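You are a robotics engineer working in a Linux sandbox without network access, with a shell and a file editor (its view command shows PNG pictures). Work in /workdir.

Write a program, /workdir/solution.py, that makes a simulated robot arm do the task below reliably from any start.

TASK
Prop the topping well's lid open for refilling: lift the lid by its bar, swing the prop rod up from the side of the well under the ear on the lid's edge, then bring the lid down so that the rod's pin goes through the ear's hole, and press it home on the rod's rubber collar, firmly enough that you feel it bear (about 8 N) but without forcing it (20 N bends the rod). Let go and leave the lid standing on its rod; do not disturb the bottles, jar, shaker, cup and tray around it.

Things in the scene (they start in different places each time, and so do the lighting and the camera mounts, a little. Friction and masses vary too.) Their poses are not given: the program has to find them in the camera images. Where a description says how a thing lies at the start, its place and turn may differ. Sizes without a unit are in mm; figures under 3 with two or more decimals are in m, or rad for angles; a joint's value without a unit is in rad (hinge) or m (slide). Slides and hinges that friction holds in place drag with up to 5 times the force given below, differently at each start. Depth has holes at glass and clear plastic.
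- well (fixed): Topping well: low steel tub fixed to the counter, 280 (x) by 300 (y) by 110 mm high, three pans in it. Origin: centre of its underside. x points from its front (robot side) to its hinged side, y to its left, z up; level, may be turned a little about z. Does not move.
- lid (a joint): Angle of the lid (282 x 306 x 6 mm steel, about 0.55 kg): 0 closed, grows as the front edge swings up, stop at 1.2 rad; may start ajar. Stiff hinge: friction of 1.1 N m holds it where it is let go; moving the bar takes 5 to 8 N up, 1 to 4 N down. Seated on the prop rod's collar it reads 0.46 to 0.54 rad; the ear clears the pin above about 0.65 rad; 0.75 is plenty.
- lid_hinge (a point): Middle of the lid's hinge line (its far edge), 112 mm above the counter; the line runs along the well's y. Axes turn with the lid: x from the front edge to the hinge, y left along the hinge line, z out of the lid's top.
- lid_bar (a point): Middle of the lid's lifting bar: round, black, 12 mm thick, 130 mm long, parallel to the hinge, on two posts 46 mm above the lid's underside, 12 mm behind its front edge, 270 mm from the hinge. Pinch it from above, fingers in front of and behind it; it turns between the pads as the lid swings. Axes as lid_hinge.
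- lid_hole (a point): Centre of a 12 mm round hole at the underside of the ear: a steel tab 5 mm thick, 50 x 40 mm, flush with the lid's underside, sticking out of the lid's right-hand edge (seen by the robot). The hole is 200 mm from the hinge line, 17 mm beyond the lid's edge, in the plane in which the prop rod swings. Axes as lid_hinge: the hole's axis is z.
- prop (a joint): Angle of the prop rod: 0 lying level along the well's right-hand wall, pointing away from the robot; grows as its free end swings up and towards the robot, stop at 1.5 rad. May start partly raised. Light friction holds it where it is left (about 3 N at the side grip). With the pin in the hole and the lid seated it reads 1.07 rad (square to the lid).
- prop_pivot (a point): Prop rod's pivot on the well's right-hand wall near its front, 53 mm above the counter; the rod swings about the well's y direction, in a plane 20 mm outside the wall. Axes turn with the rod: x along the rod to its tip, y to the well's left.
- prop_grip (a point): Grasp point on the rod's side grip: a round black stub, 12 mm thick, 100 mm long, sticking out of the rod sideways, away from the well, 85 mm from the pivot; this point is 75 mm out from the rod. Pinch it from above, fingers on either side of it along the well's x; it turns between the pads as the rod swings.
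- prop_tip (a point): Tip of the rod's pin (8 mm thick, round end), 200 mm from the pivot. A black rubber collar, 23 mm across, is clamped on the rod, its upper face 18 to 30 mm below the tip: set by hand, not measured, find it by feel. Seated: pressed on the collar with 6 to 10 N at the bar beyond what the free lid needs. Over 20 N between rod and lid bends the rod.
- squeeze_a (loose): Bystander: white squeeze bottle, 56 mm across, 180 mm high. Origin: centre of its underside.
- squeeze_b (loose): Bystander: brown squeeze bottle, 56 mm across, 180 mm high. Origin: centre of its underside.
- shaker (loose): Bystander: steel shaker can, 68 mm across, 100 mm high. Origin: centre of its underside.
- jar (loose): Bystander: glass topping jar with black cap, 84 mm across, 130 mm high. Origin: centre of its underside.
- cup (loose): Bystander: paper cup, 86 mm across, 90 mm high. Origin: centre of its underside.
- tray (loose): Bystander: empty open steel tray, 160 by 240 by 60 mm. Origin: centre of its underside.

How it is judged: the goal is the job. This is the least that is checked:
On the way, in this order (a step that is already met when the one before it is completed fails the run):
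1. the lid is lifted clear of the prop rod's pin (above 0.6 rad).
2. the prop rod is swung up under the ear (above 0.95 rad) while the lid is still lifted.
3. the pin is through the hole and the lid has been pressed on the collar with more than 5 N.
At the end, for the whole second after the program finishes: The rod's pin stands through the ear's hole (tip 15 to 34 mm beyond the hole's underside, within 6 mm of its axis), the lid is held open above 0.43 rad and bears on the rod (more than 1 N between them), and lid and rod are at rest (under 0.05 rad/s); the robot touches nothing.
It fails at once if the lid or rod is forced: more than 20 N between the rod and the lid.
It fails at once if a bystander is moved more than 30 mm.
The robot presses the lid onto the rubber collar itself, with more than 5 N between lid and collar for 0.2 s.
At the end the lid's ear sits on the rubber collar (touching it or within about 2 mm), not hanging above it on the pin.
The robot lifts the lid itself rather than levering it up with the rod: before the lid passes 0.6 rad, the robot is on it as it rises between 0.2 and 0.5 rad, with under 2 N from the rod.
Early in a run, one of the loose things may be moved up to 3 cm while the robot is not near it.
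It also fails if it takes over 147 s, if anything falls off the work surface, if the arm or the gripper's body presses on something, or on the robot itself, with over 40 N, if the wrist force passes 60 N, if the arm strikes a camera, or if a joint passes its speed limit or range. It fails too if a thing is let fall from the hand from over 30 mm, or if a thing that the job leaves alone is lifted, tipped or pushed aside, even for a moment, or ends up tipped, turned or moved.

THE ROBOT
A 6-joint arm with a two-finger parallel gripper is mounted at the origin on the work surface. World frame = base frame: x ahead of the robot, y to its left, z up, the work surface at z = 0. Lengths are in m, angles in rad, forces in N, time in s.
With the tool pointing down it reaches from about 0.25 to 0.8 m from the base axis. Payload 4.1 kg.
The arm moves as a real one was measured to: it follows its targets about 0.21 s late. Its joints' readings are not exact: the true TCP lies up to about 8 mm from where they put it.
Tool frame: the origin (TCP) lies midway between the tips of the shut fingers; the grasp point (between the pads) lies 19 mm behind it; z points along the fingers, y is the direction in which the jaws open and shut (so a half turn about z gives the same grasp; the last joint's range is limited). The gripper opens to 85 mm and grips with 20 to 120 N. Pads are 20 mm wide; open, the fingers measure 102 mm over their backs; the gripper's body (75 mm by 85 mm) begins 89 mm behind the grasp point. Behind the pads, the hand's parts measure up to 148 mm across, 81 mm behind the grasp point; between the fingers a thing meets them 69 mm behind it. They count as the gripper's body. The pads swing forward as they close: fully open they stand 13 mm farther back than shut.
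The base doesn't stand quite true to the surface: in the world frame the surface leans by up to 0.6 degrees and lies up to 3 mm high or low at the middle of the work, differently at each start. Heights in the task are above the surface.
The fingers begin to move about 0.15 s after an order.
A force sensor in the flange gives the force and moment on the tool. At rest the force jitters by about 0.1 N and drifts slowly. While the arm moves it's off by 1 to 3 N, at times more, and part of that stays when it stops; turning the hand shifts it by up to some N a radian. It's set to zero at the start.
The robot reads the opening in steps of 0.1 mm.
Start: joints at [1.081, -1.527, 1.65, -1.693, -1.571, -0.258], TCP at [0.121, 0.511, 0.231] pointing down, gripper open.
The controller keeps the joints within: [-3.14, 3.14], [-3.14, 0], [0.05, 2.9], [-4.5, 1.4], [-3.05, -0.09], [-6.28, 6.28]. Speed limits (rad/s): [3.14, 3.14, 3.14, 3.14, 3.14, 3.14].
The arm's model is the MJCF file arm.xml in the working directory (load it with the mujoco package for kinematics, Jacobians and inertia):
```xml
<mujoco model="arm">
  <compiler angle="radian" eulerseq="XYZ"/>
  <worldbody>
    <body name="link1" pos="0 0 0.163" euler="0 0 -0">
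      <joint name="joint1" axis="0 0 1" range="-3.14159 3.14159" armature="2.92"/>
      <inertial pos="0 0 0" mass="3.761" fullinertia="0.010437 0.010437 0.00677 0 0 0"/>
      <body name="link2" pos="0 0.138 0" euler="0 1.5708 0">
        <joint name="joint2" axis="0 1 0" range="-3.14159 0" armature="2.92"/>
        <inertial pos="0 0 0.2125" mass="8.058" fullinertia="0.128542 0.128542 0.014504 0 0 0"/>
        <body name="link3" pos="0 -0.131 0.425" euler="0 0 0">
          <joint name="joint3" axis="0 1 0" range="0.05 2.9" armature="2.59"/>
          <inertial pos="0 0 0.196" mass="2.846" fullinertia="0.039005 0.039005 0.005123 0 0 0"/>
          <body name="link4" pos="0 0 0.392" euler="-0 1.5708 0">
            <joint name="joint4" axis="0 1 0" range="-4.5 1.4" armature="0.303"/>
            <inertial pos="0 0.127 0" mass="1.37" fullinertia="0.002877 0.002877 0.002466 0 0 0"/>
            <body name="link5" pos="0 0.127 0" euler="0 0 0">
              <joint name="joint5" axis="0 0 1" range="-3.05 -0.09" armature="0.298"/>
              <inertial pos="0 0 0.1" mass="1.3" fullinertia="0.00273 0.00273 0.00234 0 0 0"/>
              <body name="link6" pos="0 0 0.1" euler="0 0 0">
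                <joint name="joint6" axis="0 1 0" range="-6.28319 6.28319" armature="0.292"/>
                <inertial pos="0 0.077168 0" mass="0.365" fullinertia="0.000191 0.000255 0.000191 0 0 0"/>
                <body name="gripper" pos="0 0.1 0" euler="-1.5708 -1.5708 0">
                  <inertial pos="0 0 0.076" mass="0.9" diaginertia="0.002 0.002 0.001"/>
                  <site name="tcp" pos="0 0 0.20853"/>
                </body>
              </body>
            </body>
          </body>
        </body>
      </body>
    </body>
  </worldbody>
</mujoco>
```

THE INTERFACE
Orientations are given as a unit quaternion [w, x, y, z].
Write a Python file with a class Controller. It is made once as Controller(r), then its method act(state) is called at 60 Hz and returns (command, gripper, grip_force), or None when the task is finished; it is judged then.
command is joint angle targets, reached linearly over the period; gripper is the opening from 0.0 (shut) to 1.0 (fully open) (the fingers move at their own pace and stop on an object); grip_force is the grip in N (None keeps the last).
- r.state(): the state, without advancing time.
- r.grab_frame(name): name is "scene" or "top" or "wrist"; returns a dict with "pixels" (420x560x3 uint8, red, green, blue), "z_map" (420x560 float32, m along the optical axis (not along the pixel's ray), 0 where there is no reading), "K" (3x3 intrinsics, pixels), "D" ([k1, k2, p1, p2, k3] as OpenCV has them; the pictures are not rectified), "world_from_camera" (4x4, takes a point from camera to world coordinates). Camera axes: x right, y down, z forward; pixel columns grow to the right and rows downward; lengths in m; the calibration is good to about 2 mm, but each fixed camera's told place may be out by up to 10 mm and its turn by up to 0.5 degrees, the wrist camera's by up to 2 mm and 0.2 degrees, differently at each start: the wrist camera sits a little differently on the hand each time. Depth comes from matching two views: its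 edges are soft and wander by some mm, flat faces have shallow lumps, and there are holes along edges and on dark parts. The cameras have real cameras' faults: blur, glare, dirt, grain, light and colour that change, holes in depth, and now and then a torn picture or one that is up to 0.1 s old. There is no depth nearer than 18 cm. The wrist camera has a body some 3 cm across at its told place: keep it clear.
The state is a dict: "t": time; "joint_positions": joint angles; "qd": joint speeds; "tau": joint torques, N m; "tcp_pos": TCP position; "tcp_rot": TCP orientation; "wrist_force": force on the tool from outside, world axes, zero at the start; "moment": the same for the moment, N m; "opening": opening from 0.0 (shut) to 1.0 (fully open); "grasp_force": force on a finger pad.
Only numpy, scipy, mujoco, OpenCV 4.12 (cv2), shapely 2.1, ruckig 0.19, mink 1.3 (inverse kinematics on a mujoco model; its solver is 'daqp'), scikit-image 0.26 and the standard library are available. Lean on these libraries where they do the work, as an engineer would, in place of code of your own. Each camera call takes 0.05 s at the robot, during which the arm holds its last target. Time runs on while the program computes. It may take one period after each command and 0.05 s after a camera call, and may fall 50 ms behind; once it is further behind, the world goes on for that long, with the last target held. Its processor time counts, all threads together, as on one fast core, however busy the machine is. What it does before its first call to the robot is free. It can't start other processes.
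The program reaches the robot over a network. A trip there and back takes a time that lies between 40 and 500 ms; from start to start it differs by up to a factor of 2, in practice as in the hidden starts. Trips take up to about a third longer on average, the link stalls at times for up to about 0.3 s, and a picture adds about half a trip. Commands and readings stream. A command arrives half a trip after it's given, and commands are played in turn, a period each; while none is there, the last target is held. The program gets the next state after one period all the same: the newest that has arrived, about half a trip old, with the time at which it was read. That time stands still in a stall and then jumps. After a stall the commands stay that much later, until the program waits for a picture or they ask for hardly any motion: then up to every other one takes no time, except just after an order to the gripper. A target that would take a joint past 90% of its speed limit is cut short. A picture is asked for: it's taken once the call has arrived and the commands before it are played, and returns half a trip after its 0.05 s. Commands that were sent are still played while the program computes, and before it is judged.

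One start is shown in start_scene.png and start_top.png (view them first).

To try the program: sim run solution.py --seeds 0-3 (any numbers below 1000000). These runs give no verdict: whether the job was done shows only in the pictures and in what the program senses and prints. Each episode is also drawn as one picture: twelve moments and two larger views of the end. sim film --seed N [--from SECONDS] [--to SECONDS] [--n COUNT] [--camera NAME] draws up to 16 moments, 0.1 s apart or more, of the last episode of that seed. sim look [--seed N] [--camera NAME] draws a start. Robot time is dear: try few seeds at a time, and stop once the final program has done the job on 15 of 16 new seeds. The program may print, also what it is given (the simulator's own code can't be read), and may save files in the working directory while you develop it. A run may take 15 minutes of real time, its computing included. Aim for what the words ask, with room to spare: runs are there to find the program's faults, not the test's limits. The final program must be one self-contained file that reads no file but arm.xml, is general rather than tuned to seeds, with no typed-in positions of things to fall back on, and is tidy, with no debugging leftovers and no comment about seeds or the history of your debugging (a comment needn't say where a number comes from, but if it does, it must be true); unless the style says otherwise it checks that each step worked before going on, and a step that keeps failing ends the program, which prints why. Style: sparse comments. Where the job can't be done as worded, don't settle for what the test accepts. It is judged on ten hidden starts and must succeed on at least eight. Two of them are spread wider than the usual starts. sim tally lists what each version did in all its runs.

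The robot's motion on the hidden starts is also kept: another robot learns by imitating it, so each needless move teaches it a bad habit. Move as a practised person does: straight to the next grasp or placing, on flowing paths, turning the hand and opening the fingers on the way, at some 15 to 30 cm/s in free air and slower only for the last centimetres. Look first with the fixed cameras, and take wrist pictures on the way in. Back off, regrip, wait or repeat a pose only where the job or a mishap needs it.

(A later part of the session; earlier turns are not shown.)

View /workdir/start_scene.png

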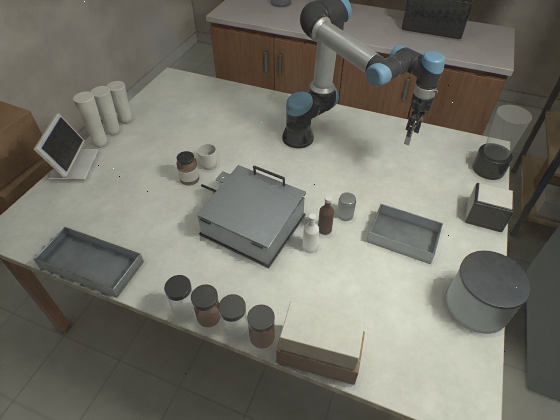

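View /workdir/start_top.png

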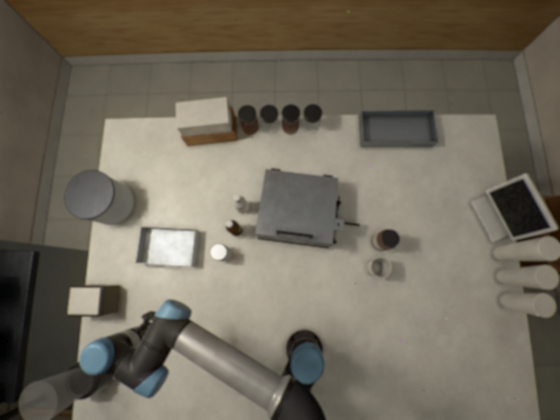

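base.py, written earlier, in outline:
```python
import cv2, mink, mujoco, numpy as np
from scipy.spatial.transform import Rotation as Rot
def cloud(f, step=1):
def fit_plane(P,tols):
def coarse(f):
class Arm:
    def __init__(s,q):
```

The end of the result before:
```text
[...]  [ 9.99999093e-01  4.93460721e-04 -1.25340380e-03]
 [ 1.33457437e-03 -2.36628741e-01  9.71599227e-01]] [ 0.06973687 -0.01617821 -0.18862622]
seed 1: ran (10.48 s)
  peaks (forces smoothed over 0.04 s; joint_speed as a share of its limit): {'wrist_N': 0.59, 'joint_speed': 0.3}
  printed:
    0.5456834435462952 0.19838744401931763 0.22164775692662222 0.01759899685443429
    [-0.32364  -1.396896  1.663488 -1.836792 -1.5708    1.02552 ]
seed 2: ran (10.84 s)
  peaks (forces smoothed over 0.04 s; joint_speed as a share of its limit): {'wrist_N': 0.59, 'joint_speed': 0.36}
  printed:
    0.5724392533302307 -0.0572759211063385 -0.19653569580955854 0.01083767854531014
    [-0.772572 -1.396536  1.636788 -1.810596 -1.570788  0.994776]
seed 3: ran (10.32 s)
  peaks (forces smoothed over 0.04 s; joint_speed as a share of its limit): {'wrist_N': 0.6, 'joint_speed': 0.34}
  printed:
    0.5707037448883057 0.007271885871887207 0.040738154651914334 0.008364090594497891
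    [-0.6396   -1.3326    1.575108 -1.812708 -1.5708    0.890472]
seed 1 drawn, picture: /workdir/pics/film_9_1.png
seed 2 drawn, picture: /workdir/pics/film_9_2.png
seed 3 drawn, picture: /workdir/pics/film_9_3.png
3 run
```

```bash
cd /workdir; cat > v2.py <<'E'
from base import *
import pickle,glob
rows=[];hs=[]
for p in sorted(glob.glob('data/e*.pkl')):
    d=pickle.load(open(p,'rb')); t=[];u=[]
    for f,st in d['w']:
        P=cloud(f); h=cv2.applyColorMap(np.clip(np.nan_to_num(P[...,2]+.02)/.22*255,0,255).astype(np.uint8),cv2.COLORMAP_TURBO); h[f['z_map']==0]=0
        t.append(f['pixels'][...,::-1]);u.append(h)
    rows.append(np.hstack(t));hs.append(np.hstack(u))
cv2.imwrite('a.png',np.vstack(rows));cv2.imwrite('b.png',np.vstack(hs))
E
python v2.py
```

View /workdir/a.png

View /workdir/b.png

View /workdir/pics/film_9_2.png

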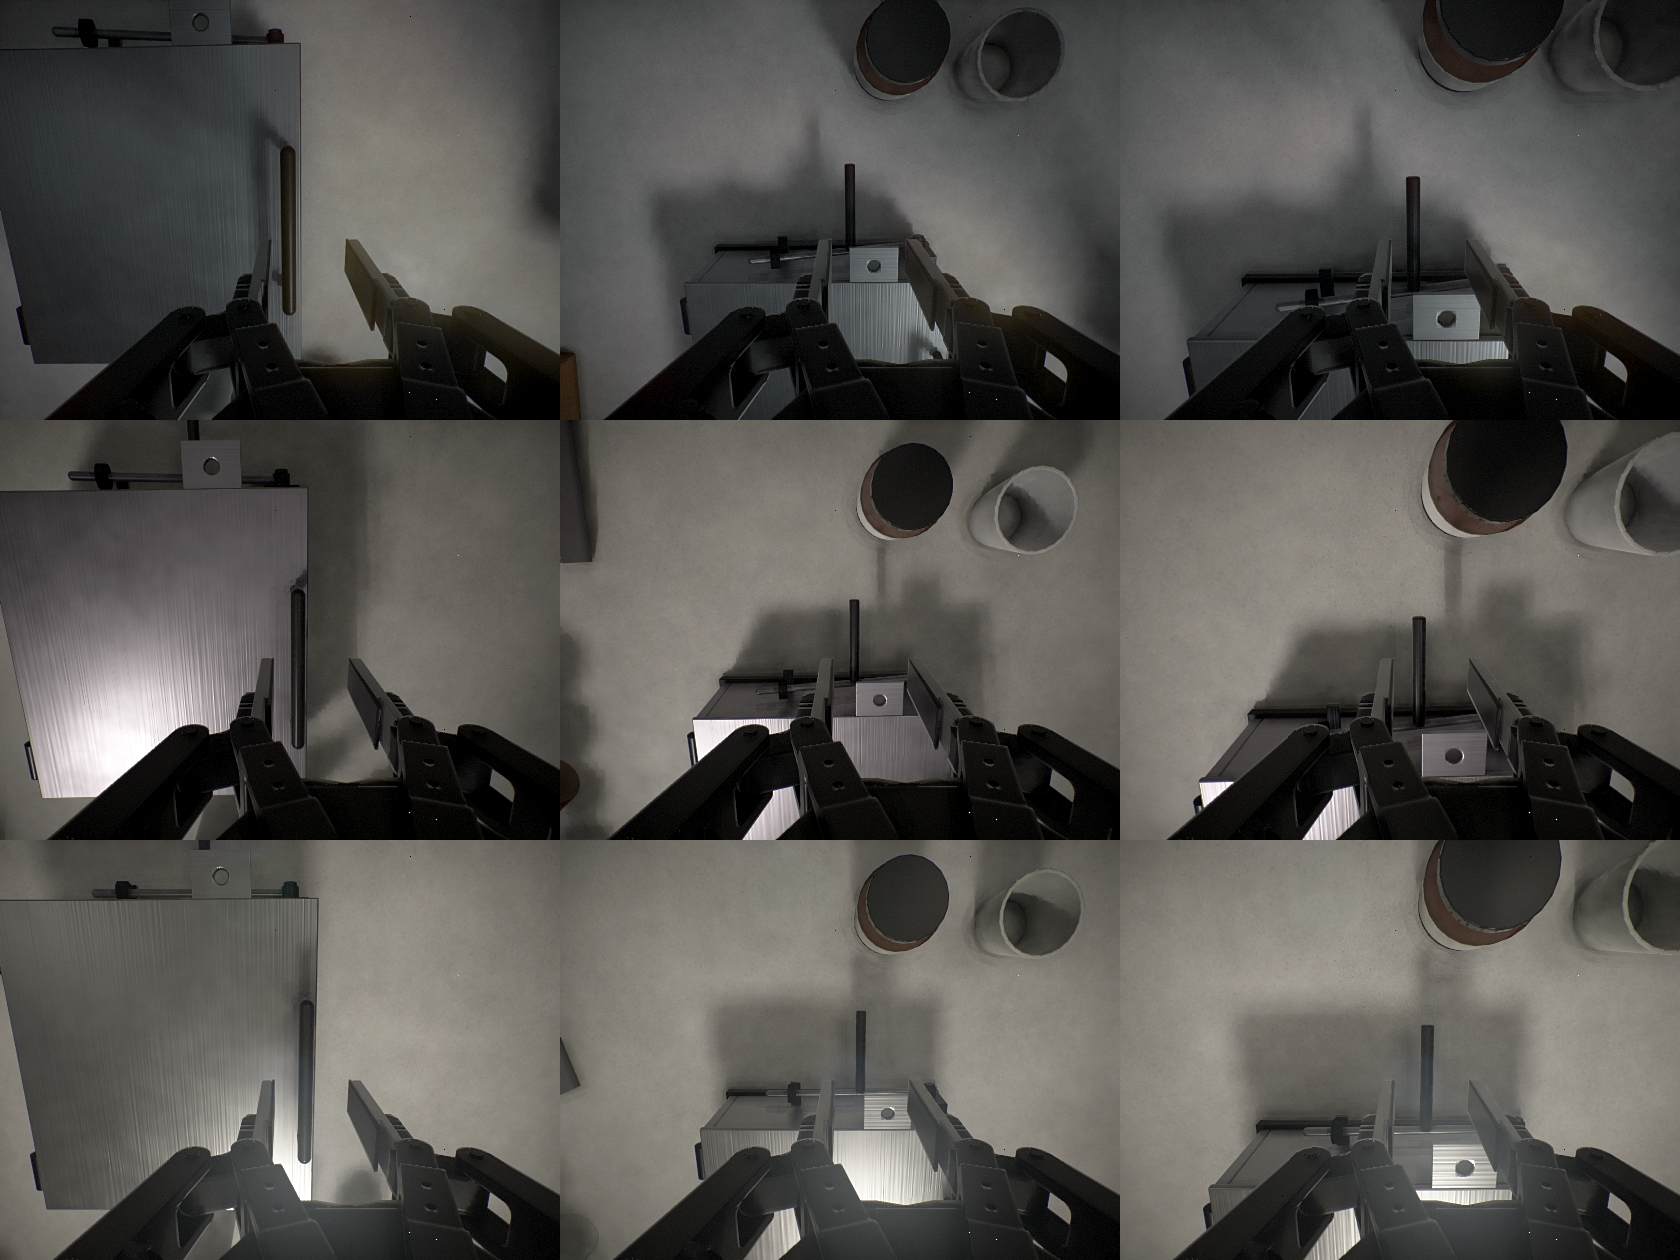

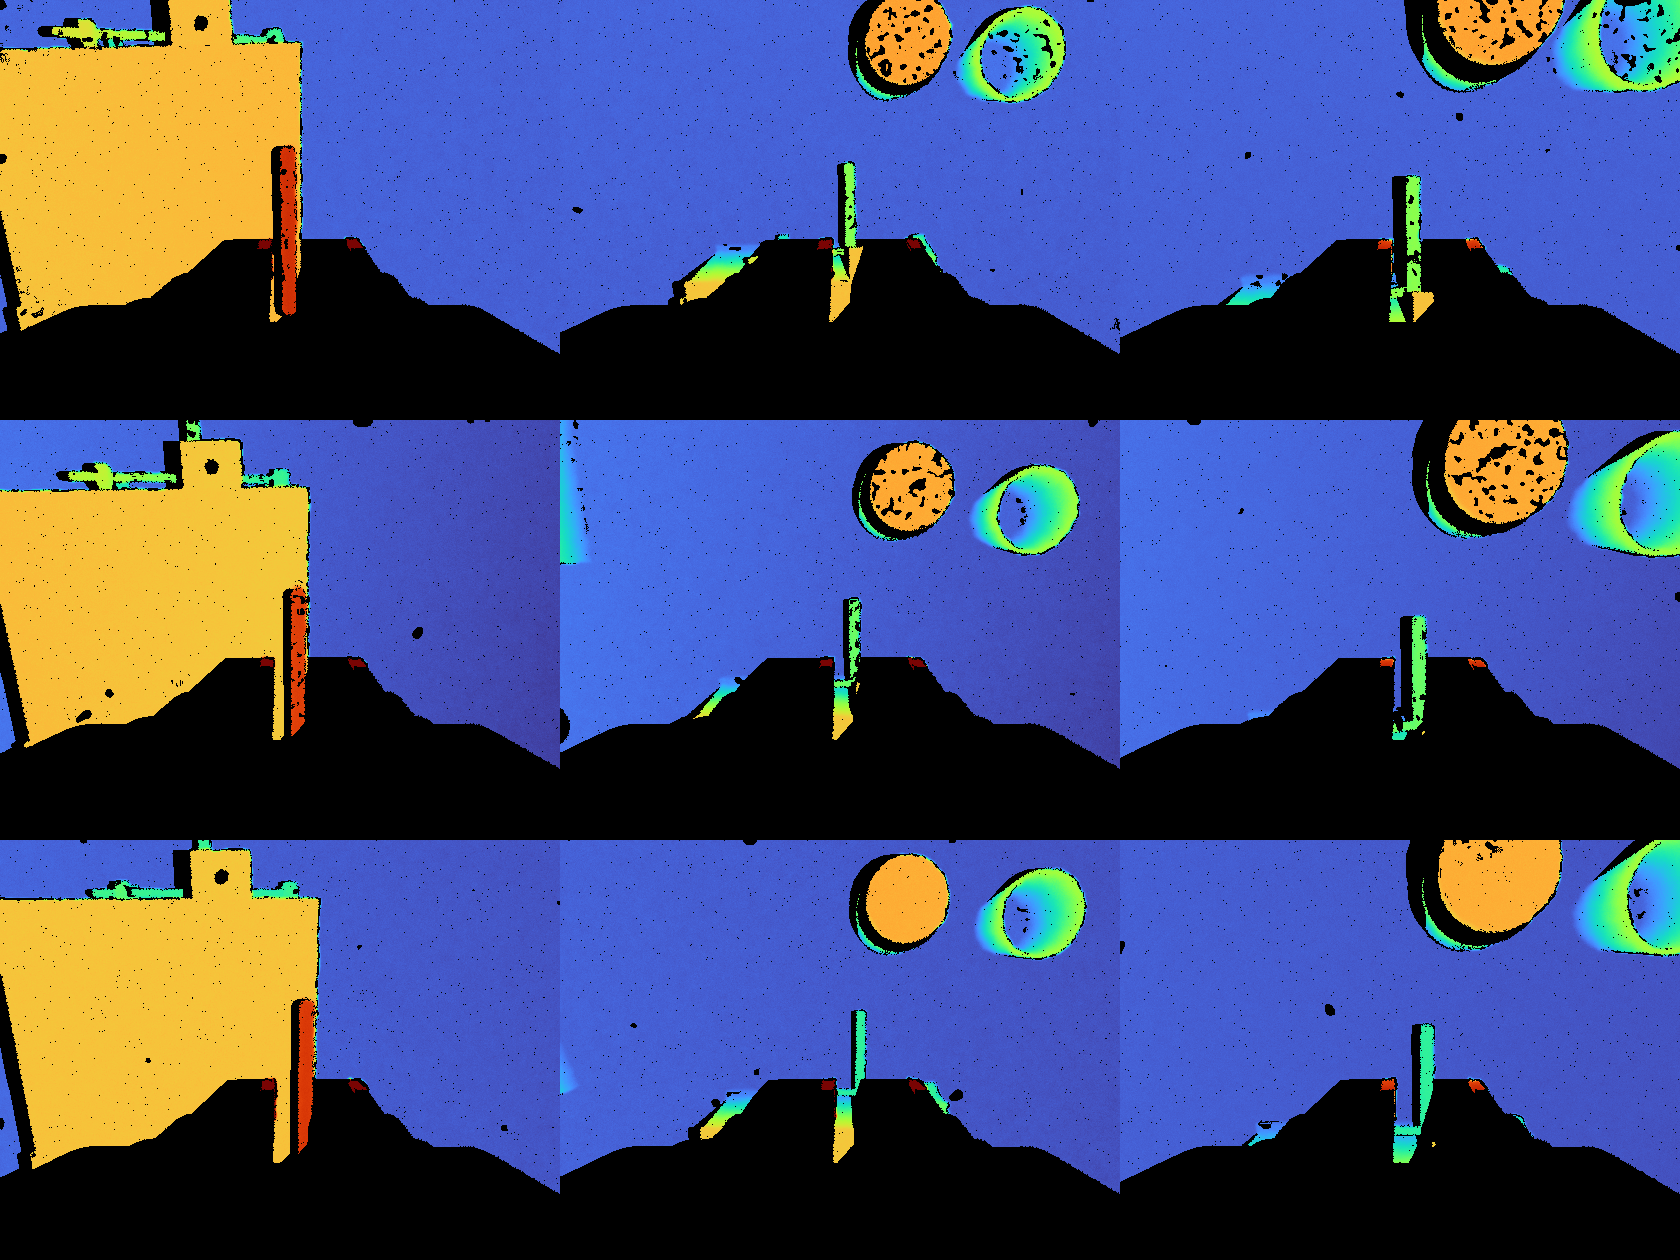

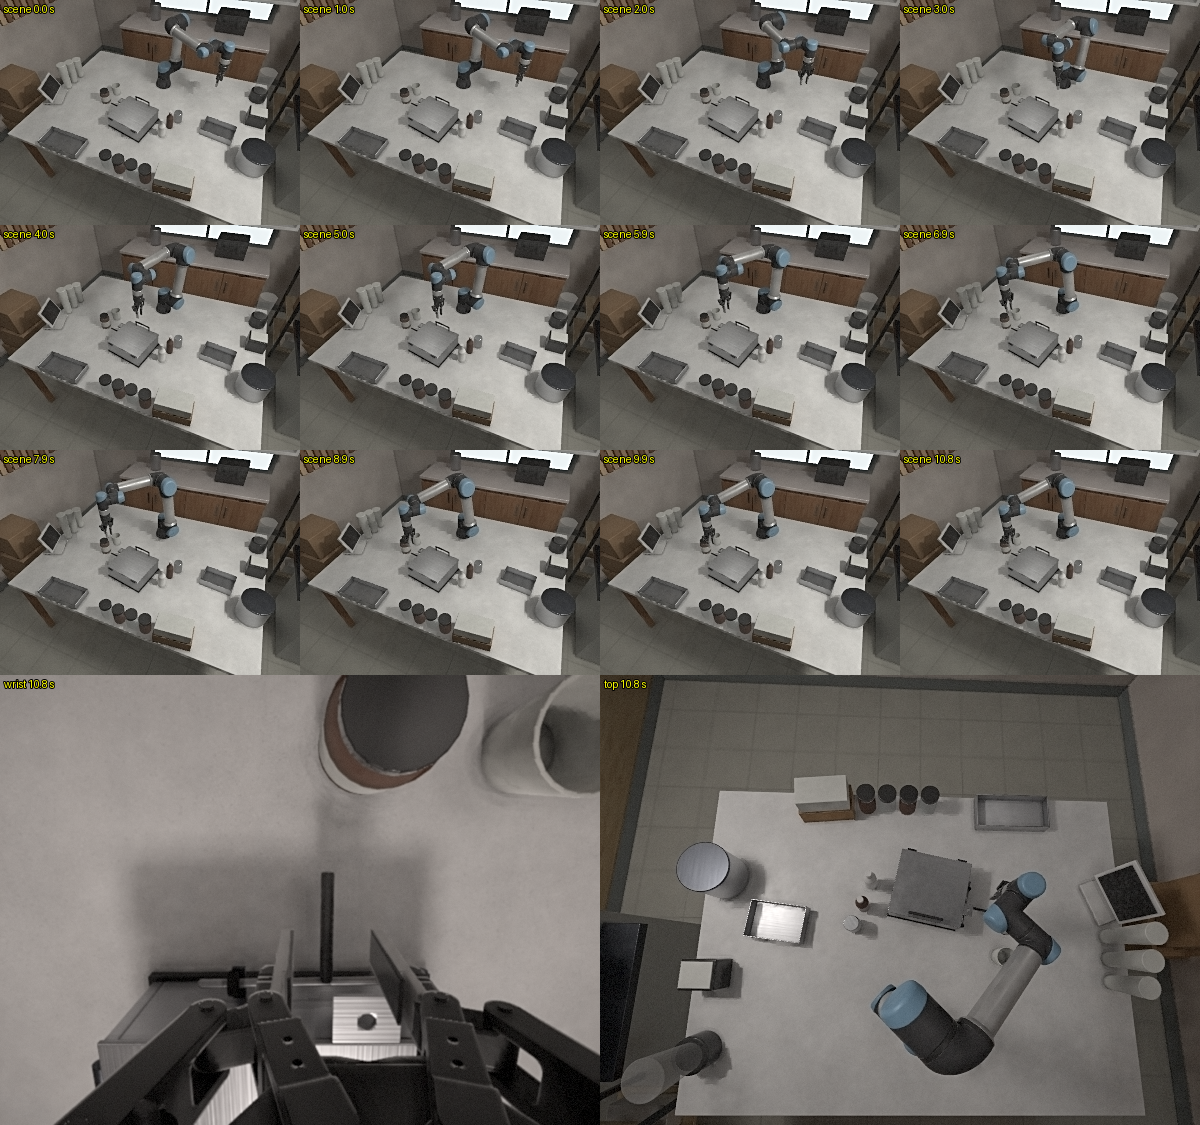

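```bash
cd /workdir; cat > v3.py <<'E'
from base import *
import pickle,glob
np.set_printoptions(precision=4,suppress=True)
ims=[]
for p in sorted(glob.glob('data/e*.pkl')):
    d=pickle.load(open(p,'rb')); x,y,a,ang=d['c']; print(np.array(d['c']))
    for i,(f,st) in enumerate(d['w']):
        P=(cloud(f).reshape(-1,3)-[x,y,0])@Rot.from_euler('z',a).as_matrix(); P=P[np.isfinite(P[:,0])]
        Q=P[abs(P[:,2])<.015]; c,k=fit_plane(Q,(.005,.003,.002)); print(i,'table',c,np.std(Q[k,2]-Q[k,:2]@c[:2]),k.mean())
        if i==0:
            Q=P[(abs(P[:,2]-.12)<.02)]; c2,k=fit_plane(Q,(.005,.003,.002)); print('  lid',c2,c2-c,'at hinge',(c2-c)@[.14,0,1],np.std(Q[k,2]-Q[k,:2]@c2[:2]))
            Q=P[(P[:,2]>.145)&(P[:,2]<.19)&(abs(P[:,0]+.13)<.03)]; print('  bar',np.percentile(Q,[2,50,98],axis=0).T.ravel(),np.median(Q[:,2]-Q[:,:2]@c2[:2]-c2[2]))
        else:
            Q=P[(P[:,2]>.04)&(P[:,2]<.1)&(abs(P[:,0]+.035)<.03)&(abs(P[:,1]+.24)<.05)]; print('  stub',np.percentile(Q,[2,50,98],axis=0).T.ravel(),np.median(Q[:,2]-Q[:,:2]@c[:2]-c[2]))
    f=d['w'][0][0]; g=(255*(f['pixels'][:110,20:330,::-1]/255)**.6).astype(np.uint8); ims.append(cv2.resize(g,None,fx=4,fy=4,interpolation=cv2.INTER_CUBIC))
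cv2.imwrite('a.png',np.vstack(ims))
E
python v3.py
```

View /workdir/a.png

```text
[0.5457 0.1984 0.2216 0.0176]
0 table [ 0.003  -0.0013  0.0056] 0.000827876068836969 0.9704199634814364
  lid [-0.0132 -0.0009  0.1261] [-0.0161  0.0004  0.1205] at hinge 0.11822404211987984 0.0007325546675418665
  bar [-0.1259 -0.1199 -0.114  -0.0733 -0.0137  0.0577  0.1583  0.1728  0.1746] 0.04510577260521728
1 table [ 0.0013 -0.0046  0.0033] 0.0008366663187829711 0.9581503822178714
  stub [-0.0355 -0.0282 -0.0235 -0.2766 -0.2362 -0.1912  0.0509  0.0824  0.0846] 0.0781279644164112
2 table [ 0.0013 -0.0046  0.0033] 0.000754569072561342 0.9773028642149929
  stub [-0.0351 -0.0286 -0.023  -0.2764 -0.2385 -0.1917  0.0553  0.0826  0.0847] 0.07822523964820835
[0.5707 0.0073 0.0407 0.0084]
0 table [ 0.0212 -0.0017  0.0054] 0.0008216902020761435 0.9694523565160234
  lid [ 0.018  -0.0006  0.1237] [-0.0031  0.0011  0.1183] at hinge 0.11786349950460734 0.000739702938475747
  bar [-0.1337 -0.1273 -0.1222 -0.0569 -0.0025  0.0599  0.1549  0.1663  0.1682] 0.04497217075701057
1 table [ 0.0194 -0.0042  0.0031] 0.0008410999249001562 0.9570262420234534
  stub [-0.0404 -0.033  -0.0281 -0.2579 -0.2252 -0.192   0.0555  0.0759  0.0781] 0.07243923496858512
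2 table [ 0.0194 -0.0042  0.0029] 0.0007562127347045252 0.9763248180434272
  stub [-0.04   -0.0335 -0.0283 -0.2585 -0.2257 -0.1925  0.0547  0.0758  0.0779] 0.07262985642372724
[ 0.5724 -0.0573 -0.1965  0.0108]
0 table [0.009  0.0032 0.0046] 0.0008246860284211093 0.969786023675483
  lid [-0.0014  0.0043  0.1239] [-0.0104  0.001   0.1193] at hinge 0.11786771008991702 0.0007340608571612809
  bar [-0.1397 -0.1331 -0.128  -0.0634 -0.0101  0.0538  0.1547  0.169   0.171 ] 0.04494502343490918
1 table [0.0074 0.0003 0.0024] 0.0008423645453003451 0.9563370493291351
  stub [-0.0477 -0.0414 -0.0364 -0.2661 -0.2293 -0.1915  0.0463  0.0618  0.0639] 0.05977261224779916
2 table [0.0074 0.0002 0.0022] 0.000752131239920322 0.9760938271241132
  stub [-0.0476 -0.041  -0.0358 -0.2661 -0.2321 -0.1927  0.048   0.0618  0.0636] 0.059969571986441025
```

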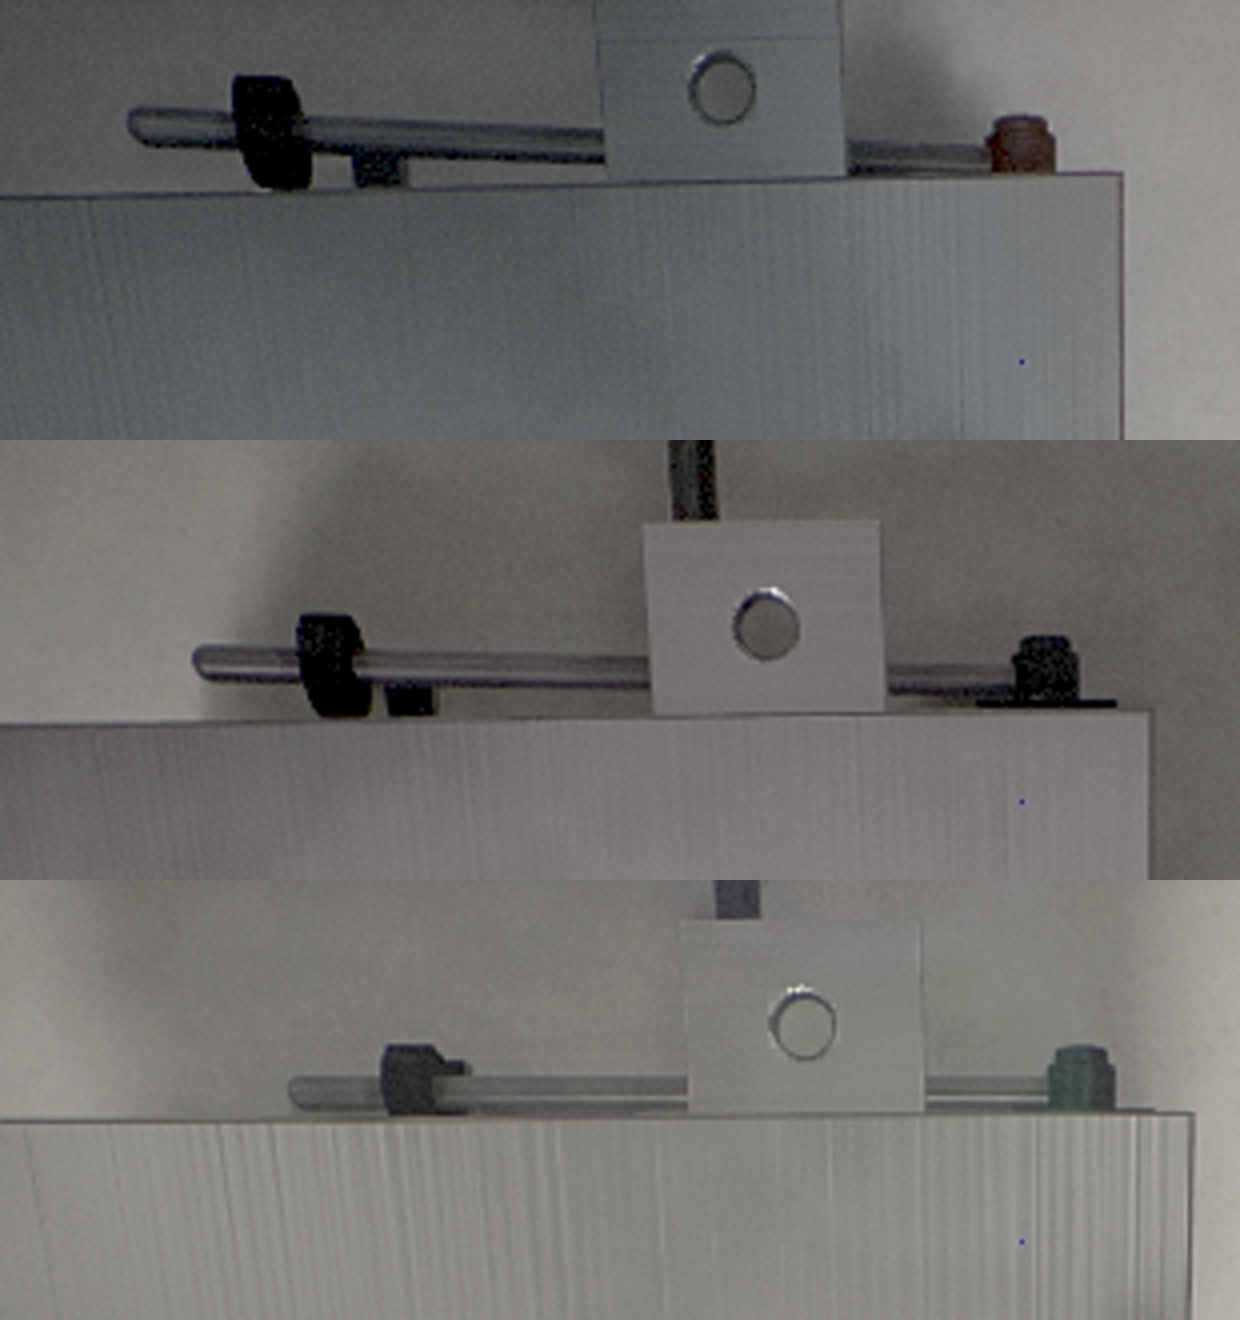

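```bash
cd /workdir; cat > v4.py <<'E'
from base import *
import pickle,glob
np.set_printoptions(precision=4,suppress=True,linewidth=150)
rows=[]
for p in sorted(glob.glob('data/e*.pkl')):
    d=pickle.load(open(p,'rb')); ims=[]
    for i,(f,st) in enumerate(d['w']):
        R=Rot.from_quat(st['tcp_rot'],scalar_first=True).as_matrix()
        P=(cloud(f).reshape(-1,3)-st['tcp_pos'])@R; P=P[np.isfinite(P[:,0])]
        Q=P[(P[:,2]<.005)&(abs(P[:,0])<.02)]
        print(st['opening'],[np.percentile(Q[s*Q[:,1]>0],[5,50,95],axis=0).T.ravel()*1e3 for s in(-1,1)])
        g=(255*(f['pixels'][220:340,235:395,::-1]/255)**.6).astype(np.uint8); ims.append(cv2.resize(g,None,fx=3.6,fy=3.6,interpolation=cv2.INTER_CUBIC))
    rows.append(np.hstack(ims))
cv2.imwrite('a.png',np.vstack(rows))
E
python v4.py
```

View /workdir/a.png

```text
0.5005854800936769 [array([  6.6102,   7.7149,   8.3222, -28.2611, -25.3141, -22.4038, -16.8097, -11.7177,  -2.6259]), array([  5.9614,   7.9209,   8.689 ,  20.9081,  23.474 ,  28.2156, -16.07  , -11.902 ,  -1.5941])]
0.5005854800936769 [array([  6.4273,   8.0767,   8.5657, -28.2154, -25.2328, -22.1773, -17.5778, -12.5436,  -3.7558]), array([  5.8053,   7.6846,   8.1756,  21.0938,  23.5877,  27.799 , -16.2547, -10.5514,  -1.3285])]
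0.5005854800936769 [array([  5.1025,   7.922 ,   8.5032, -28.3741, -25.4138, -22.086 , -17.7919, -11.9699,  -0.2258]), array([  5.8717,   7.8116,   8.3849,  21.0748,  23.5077,  27.7531, -16.1278, -11.1593,  -1.0508])]
0.5005854800936769 [array([  5.6365,   8.8615,   9.3919, -27.1161, -24.0629, -21.0928, -16.741 , -11.3414,   1.0732]), array([  5.9924,   8.5762,   9.2324,  22.3523,  25.3867,  30.5814, -17.1111, -10.9983,  -2.1251])]
0.5005854800936769 [array([  6.3526,   8.9467,   9.2825, -27.2556, -24.3143, -21.6458, -16.7404, -11.7983,  -4.8392]), array([  6.0198,   8.635 ,   9.1192,  22.3512,  24.9987,  29.9675, -16.7485, -11.5566,  -0.6141])]
0.5005854800936769 [array([  6.4323,   8.7837,   9.2046, -27.2777, -24.1302, -21.4634, -16.4317, -11.6626,  -1.3359]), array([  6.3317,   8.4694,   9.0007,  22.2534,  25.5839,  30.4446, -17.3213, -11.5308,   0.0245])]
0.5005854800936769 [array([  5.1531,   7.2342,   7.8018, -26.3246, -23.2431, -20.0065, -16.9855, -10.5987,  -0.5513]), array([  4.6028,   6.7745,   7.3577,  22.6364,  25.4593,  29.7102, -17.3497, -10.47  ,  -0.5671])]
0.5005854800936769 [array([  2.8172,   7.0336,   7.566 , -26.5745, -23.4077, -20.3071, -17.4457, -10.2343,   2.5873]), array([  4.5835,   6.8847,   7.4467,  22.4028,  24.9271,  29.849 , -17.4837, -11.7143,   0.4105])]
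0.5005854800936769 [array([  6.1835,   7.3718,   8.0387, -26.7007, -23.5055, -20.3921, -17.5224, -10.5516,  -2.3721]), array([  4.7068,   7.2261,   7.7789,  22.4954,  24.9548,  28.967 , -17.9869, -12.5059,  -2.5329])]
```

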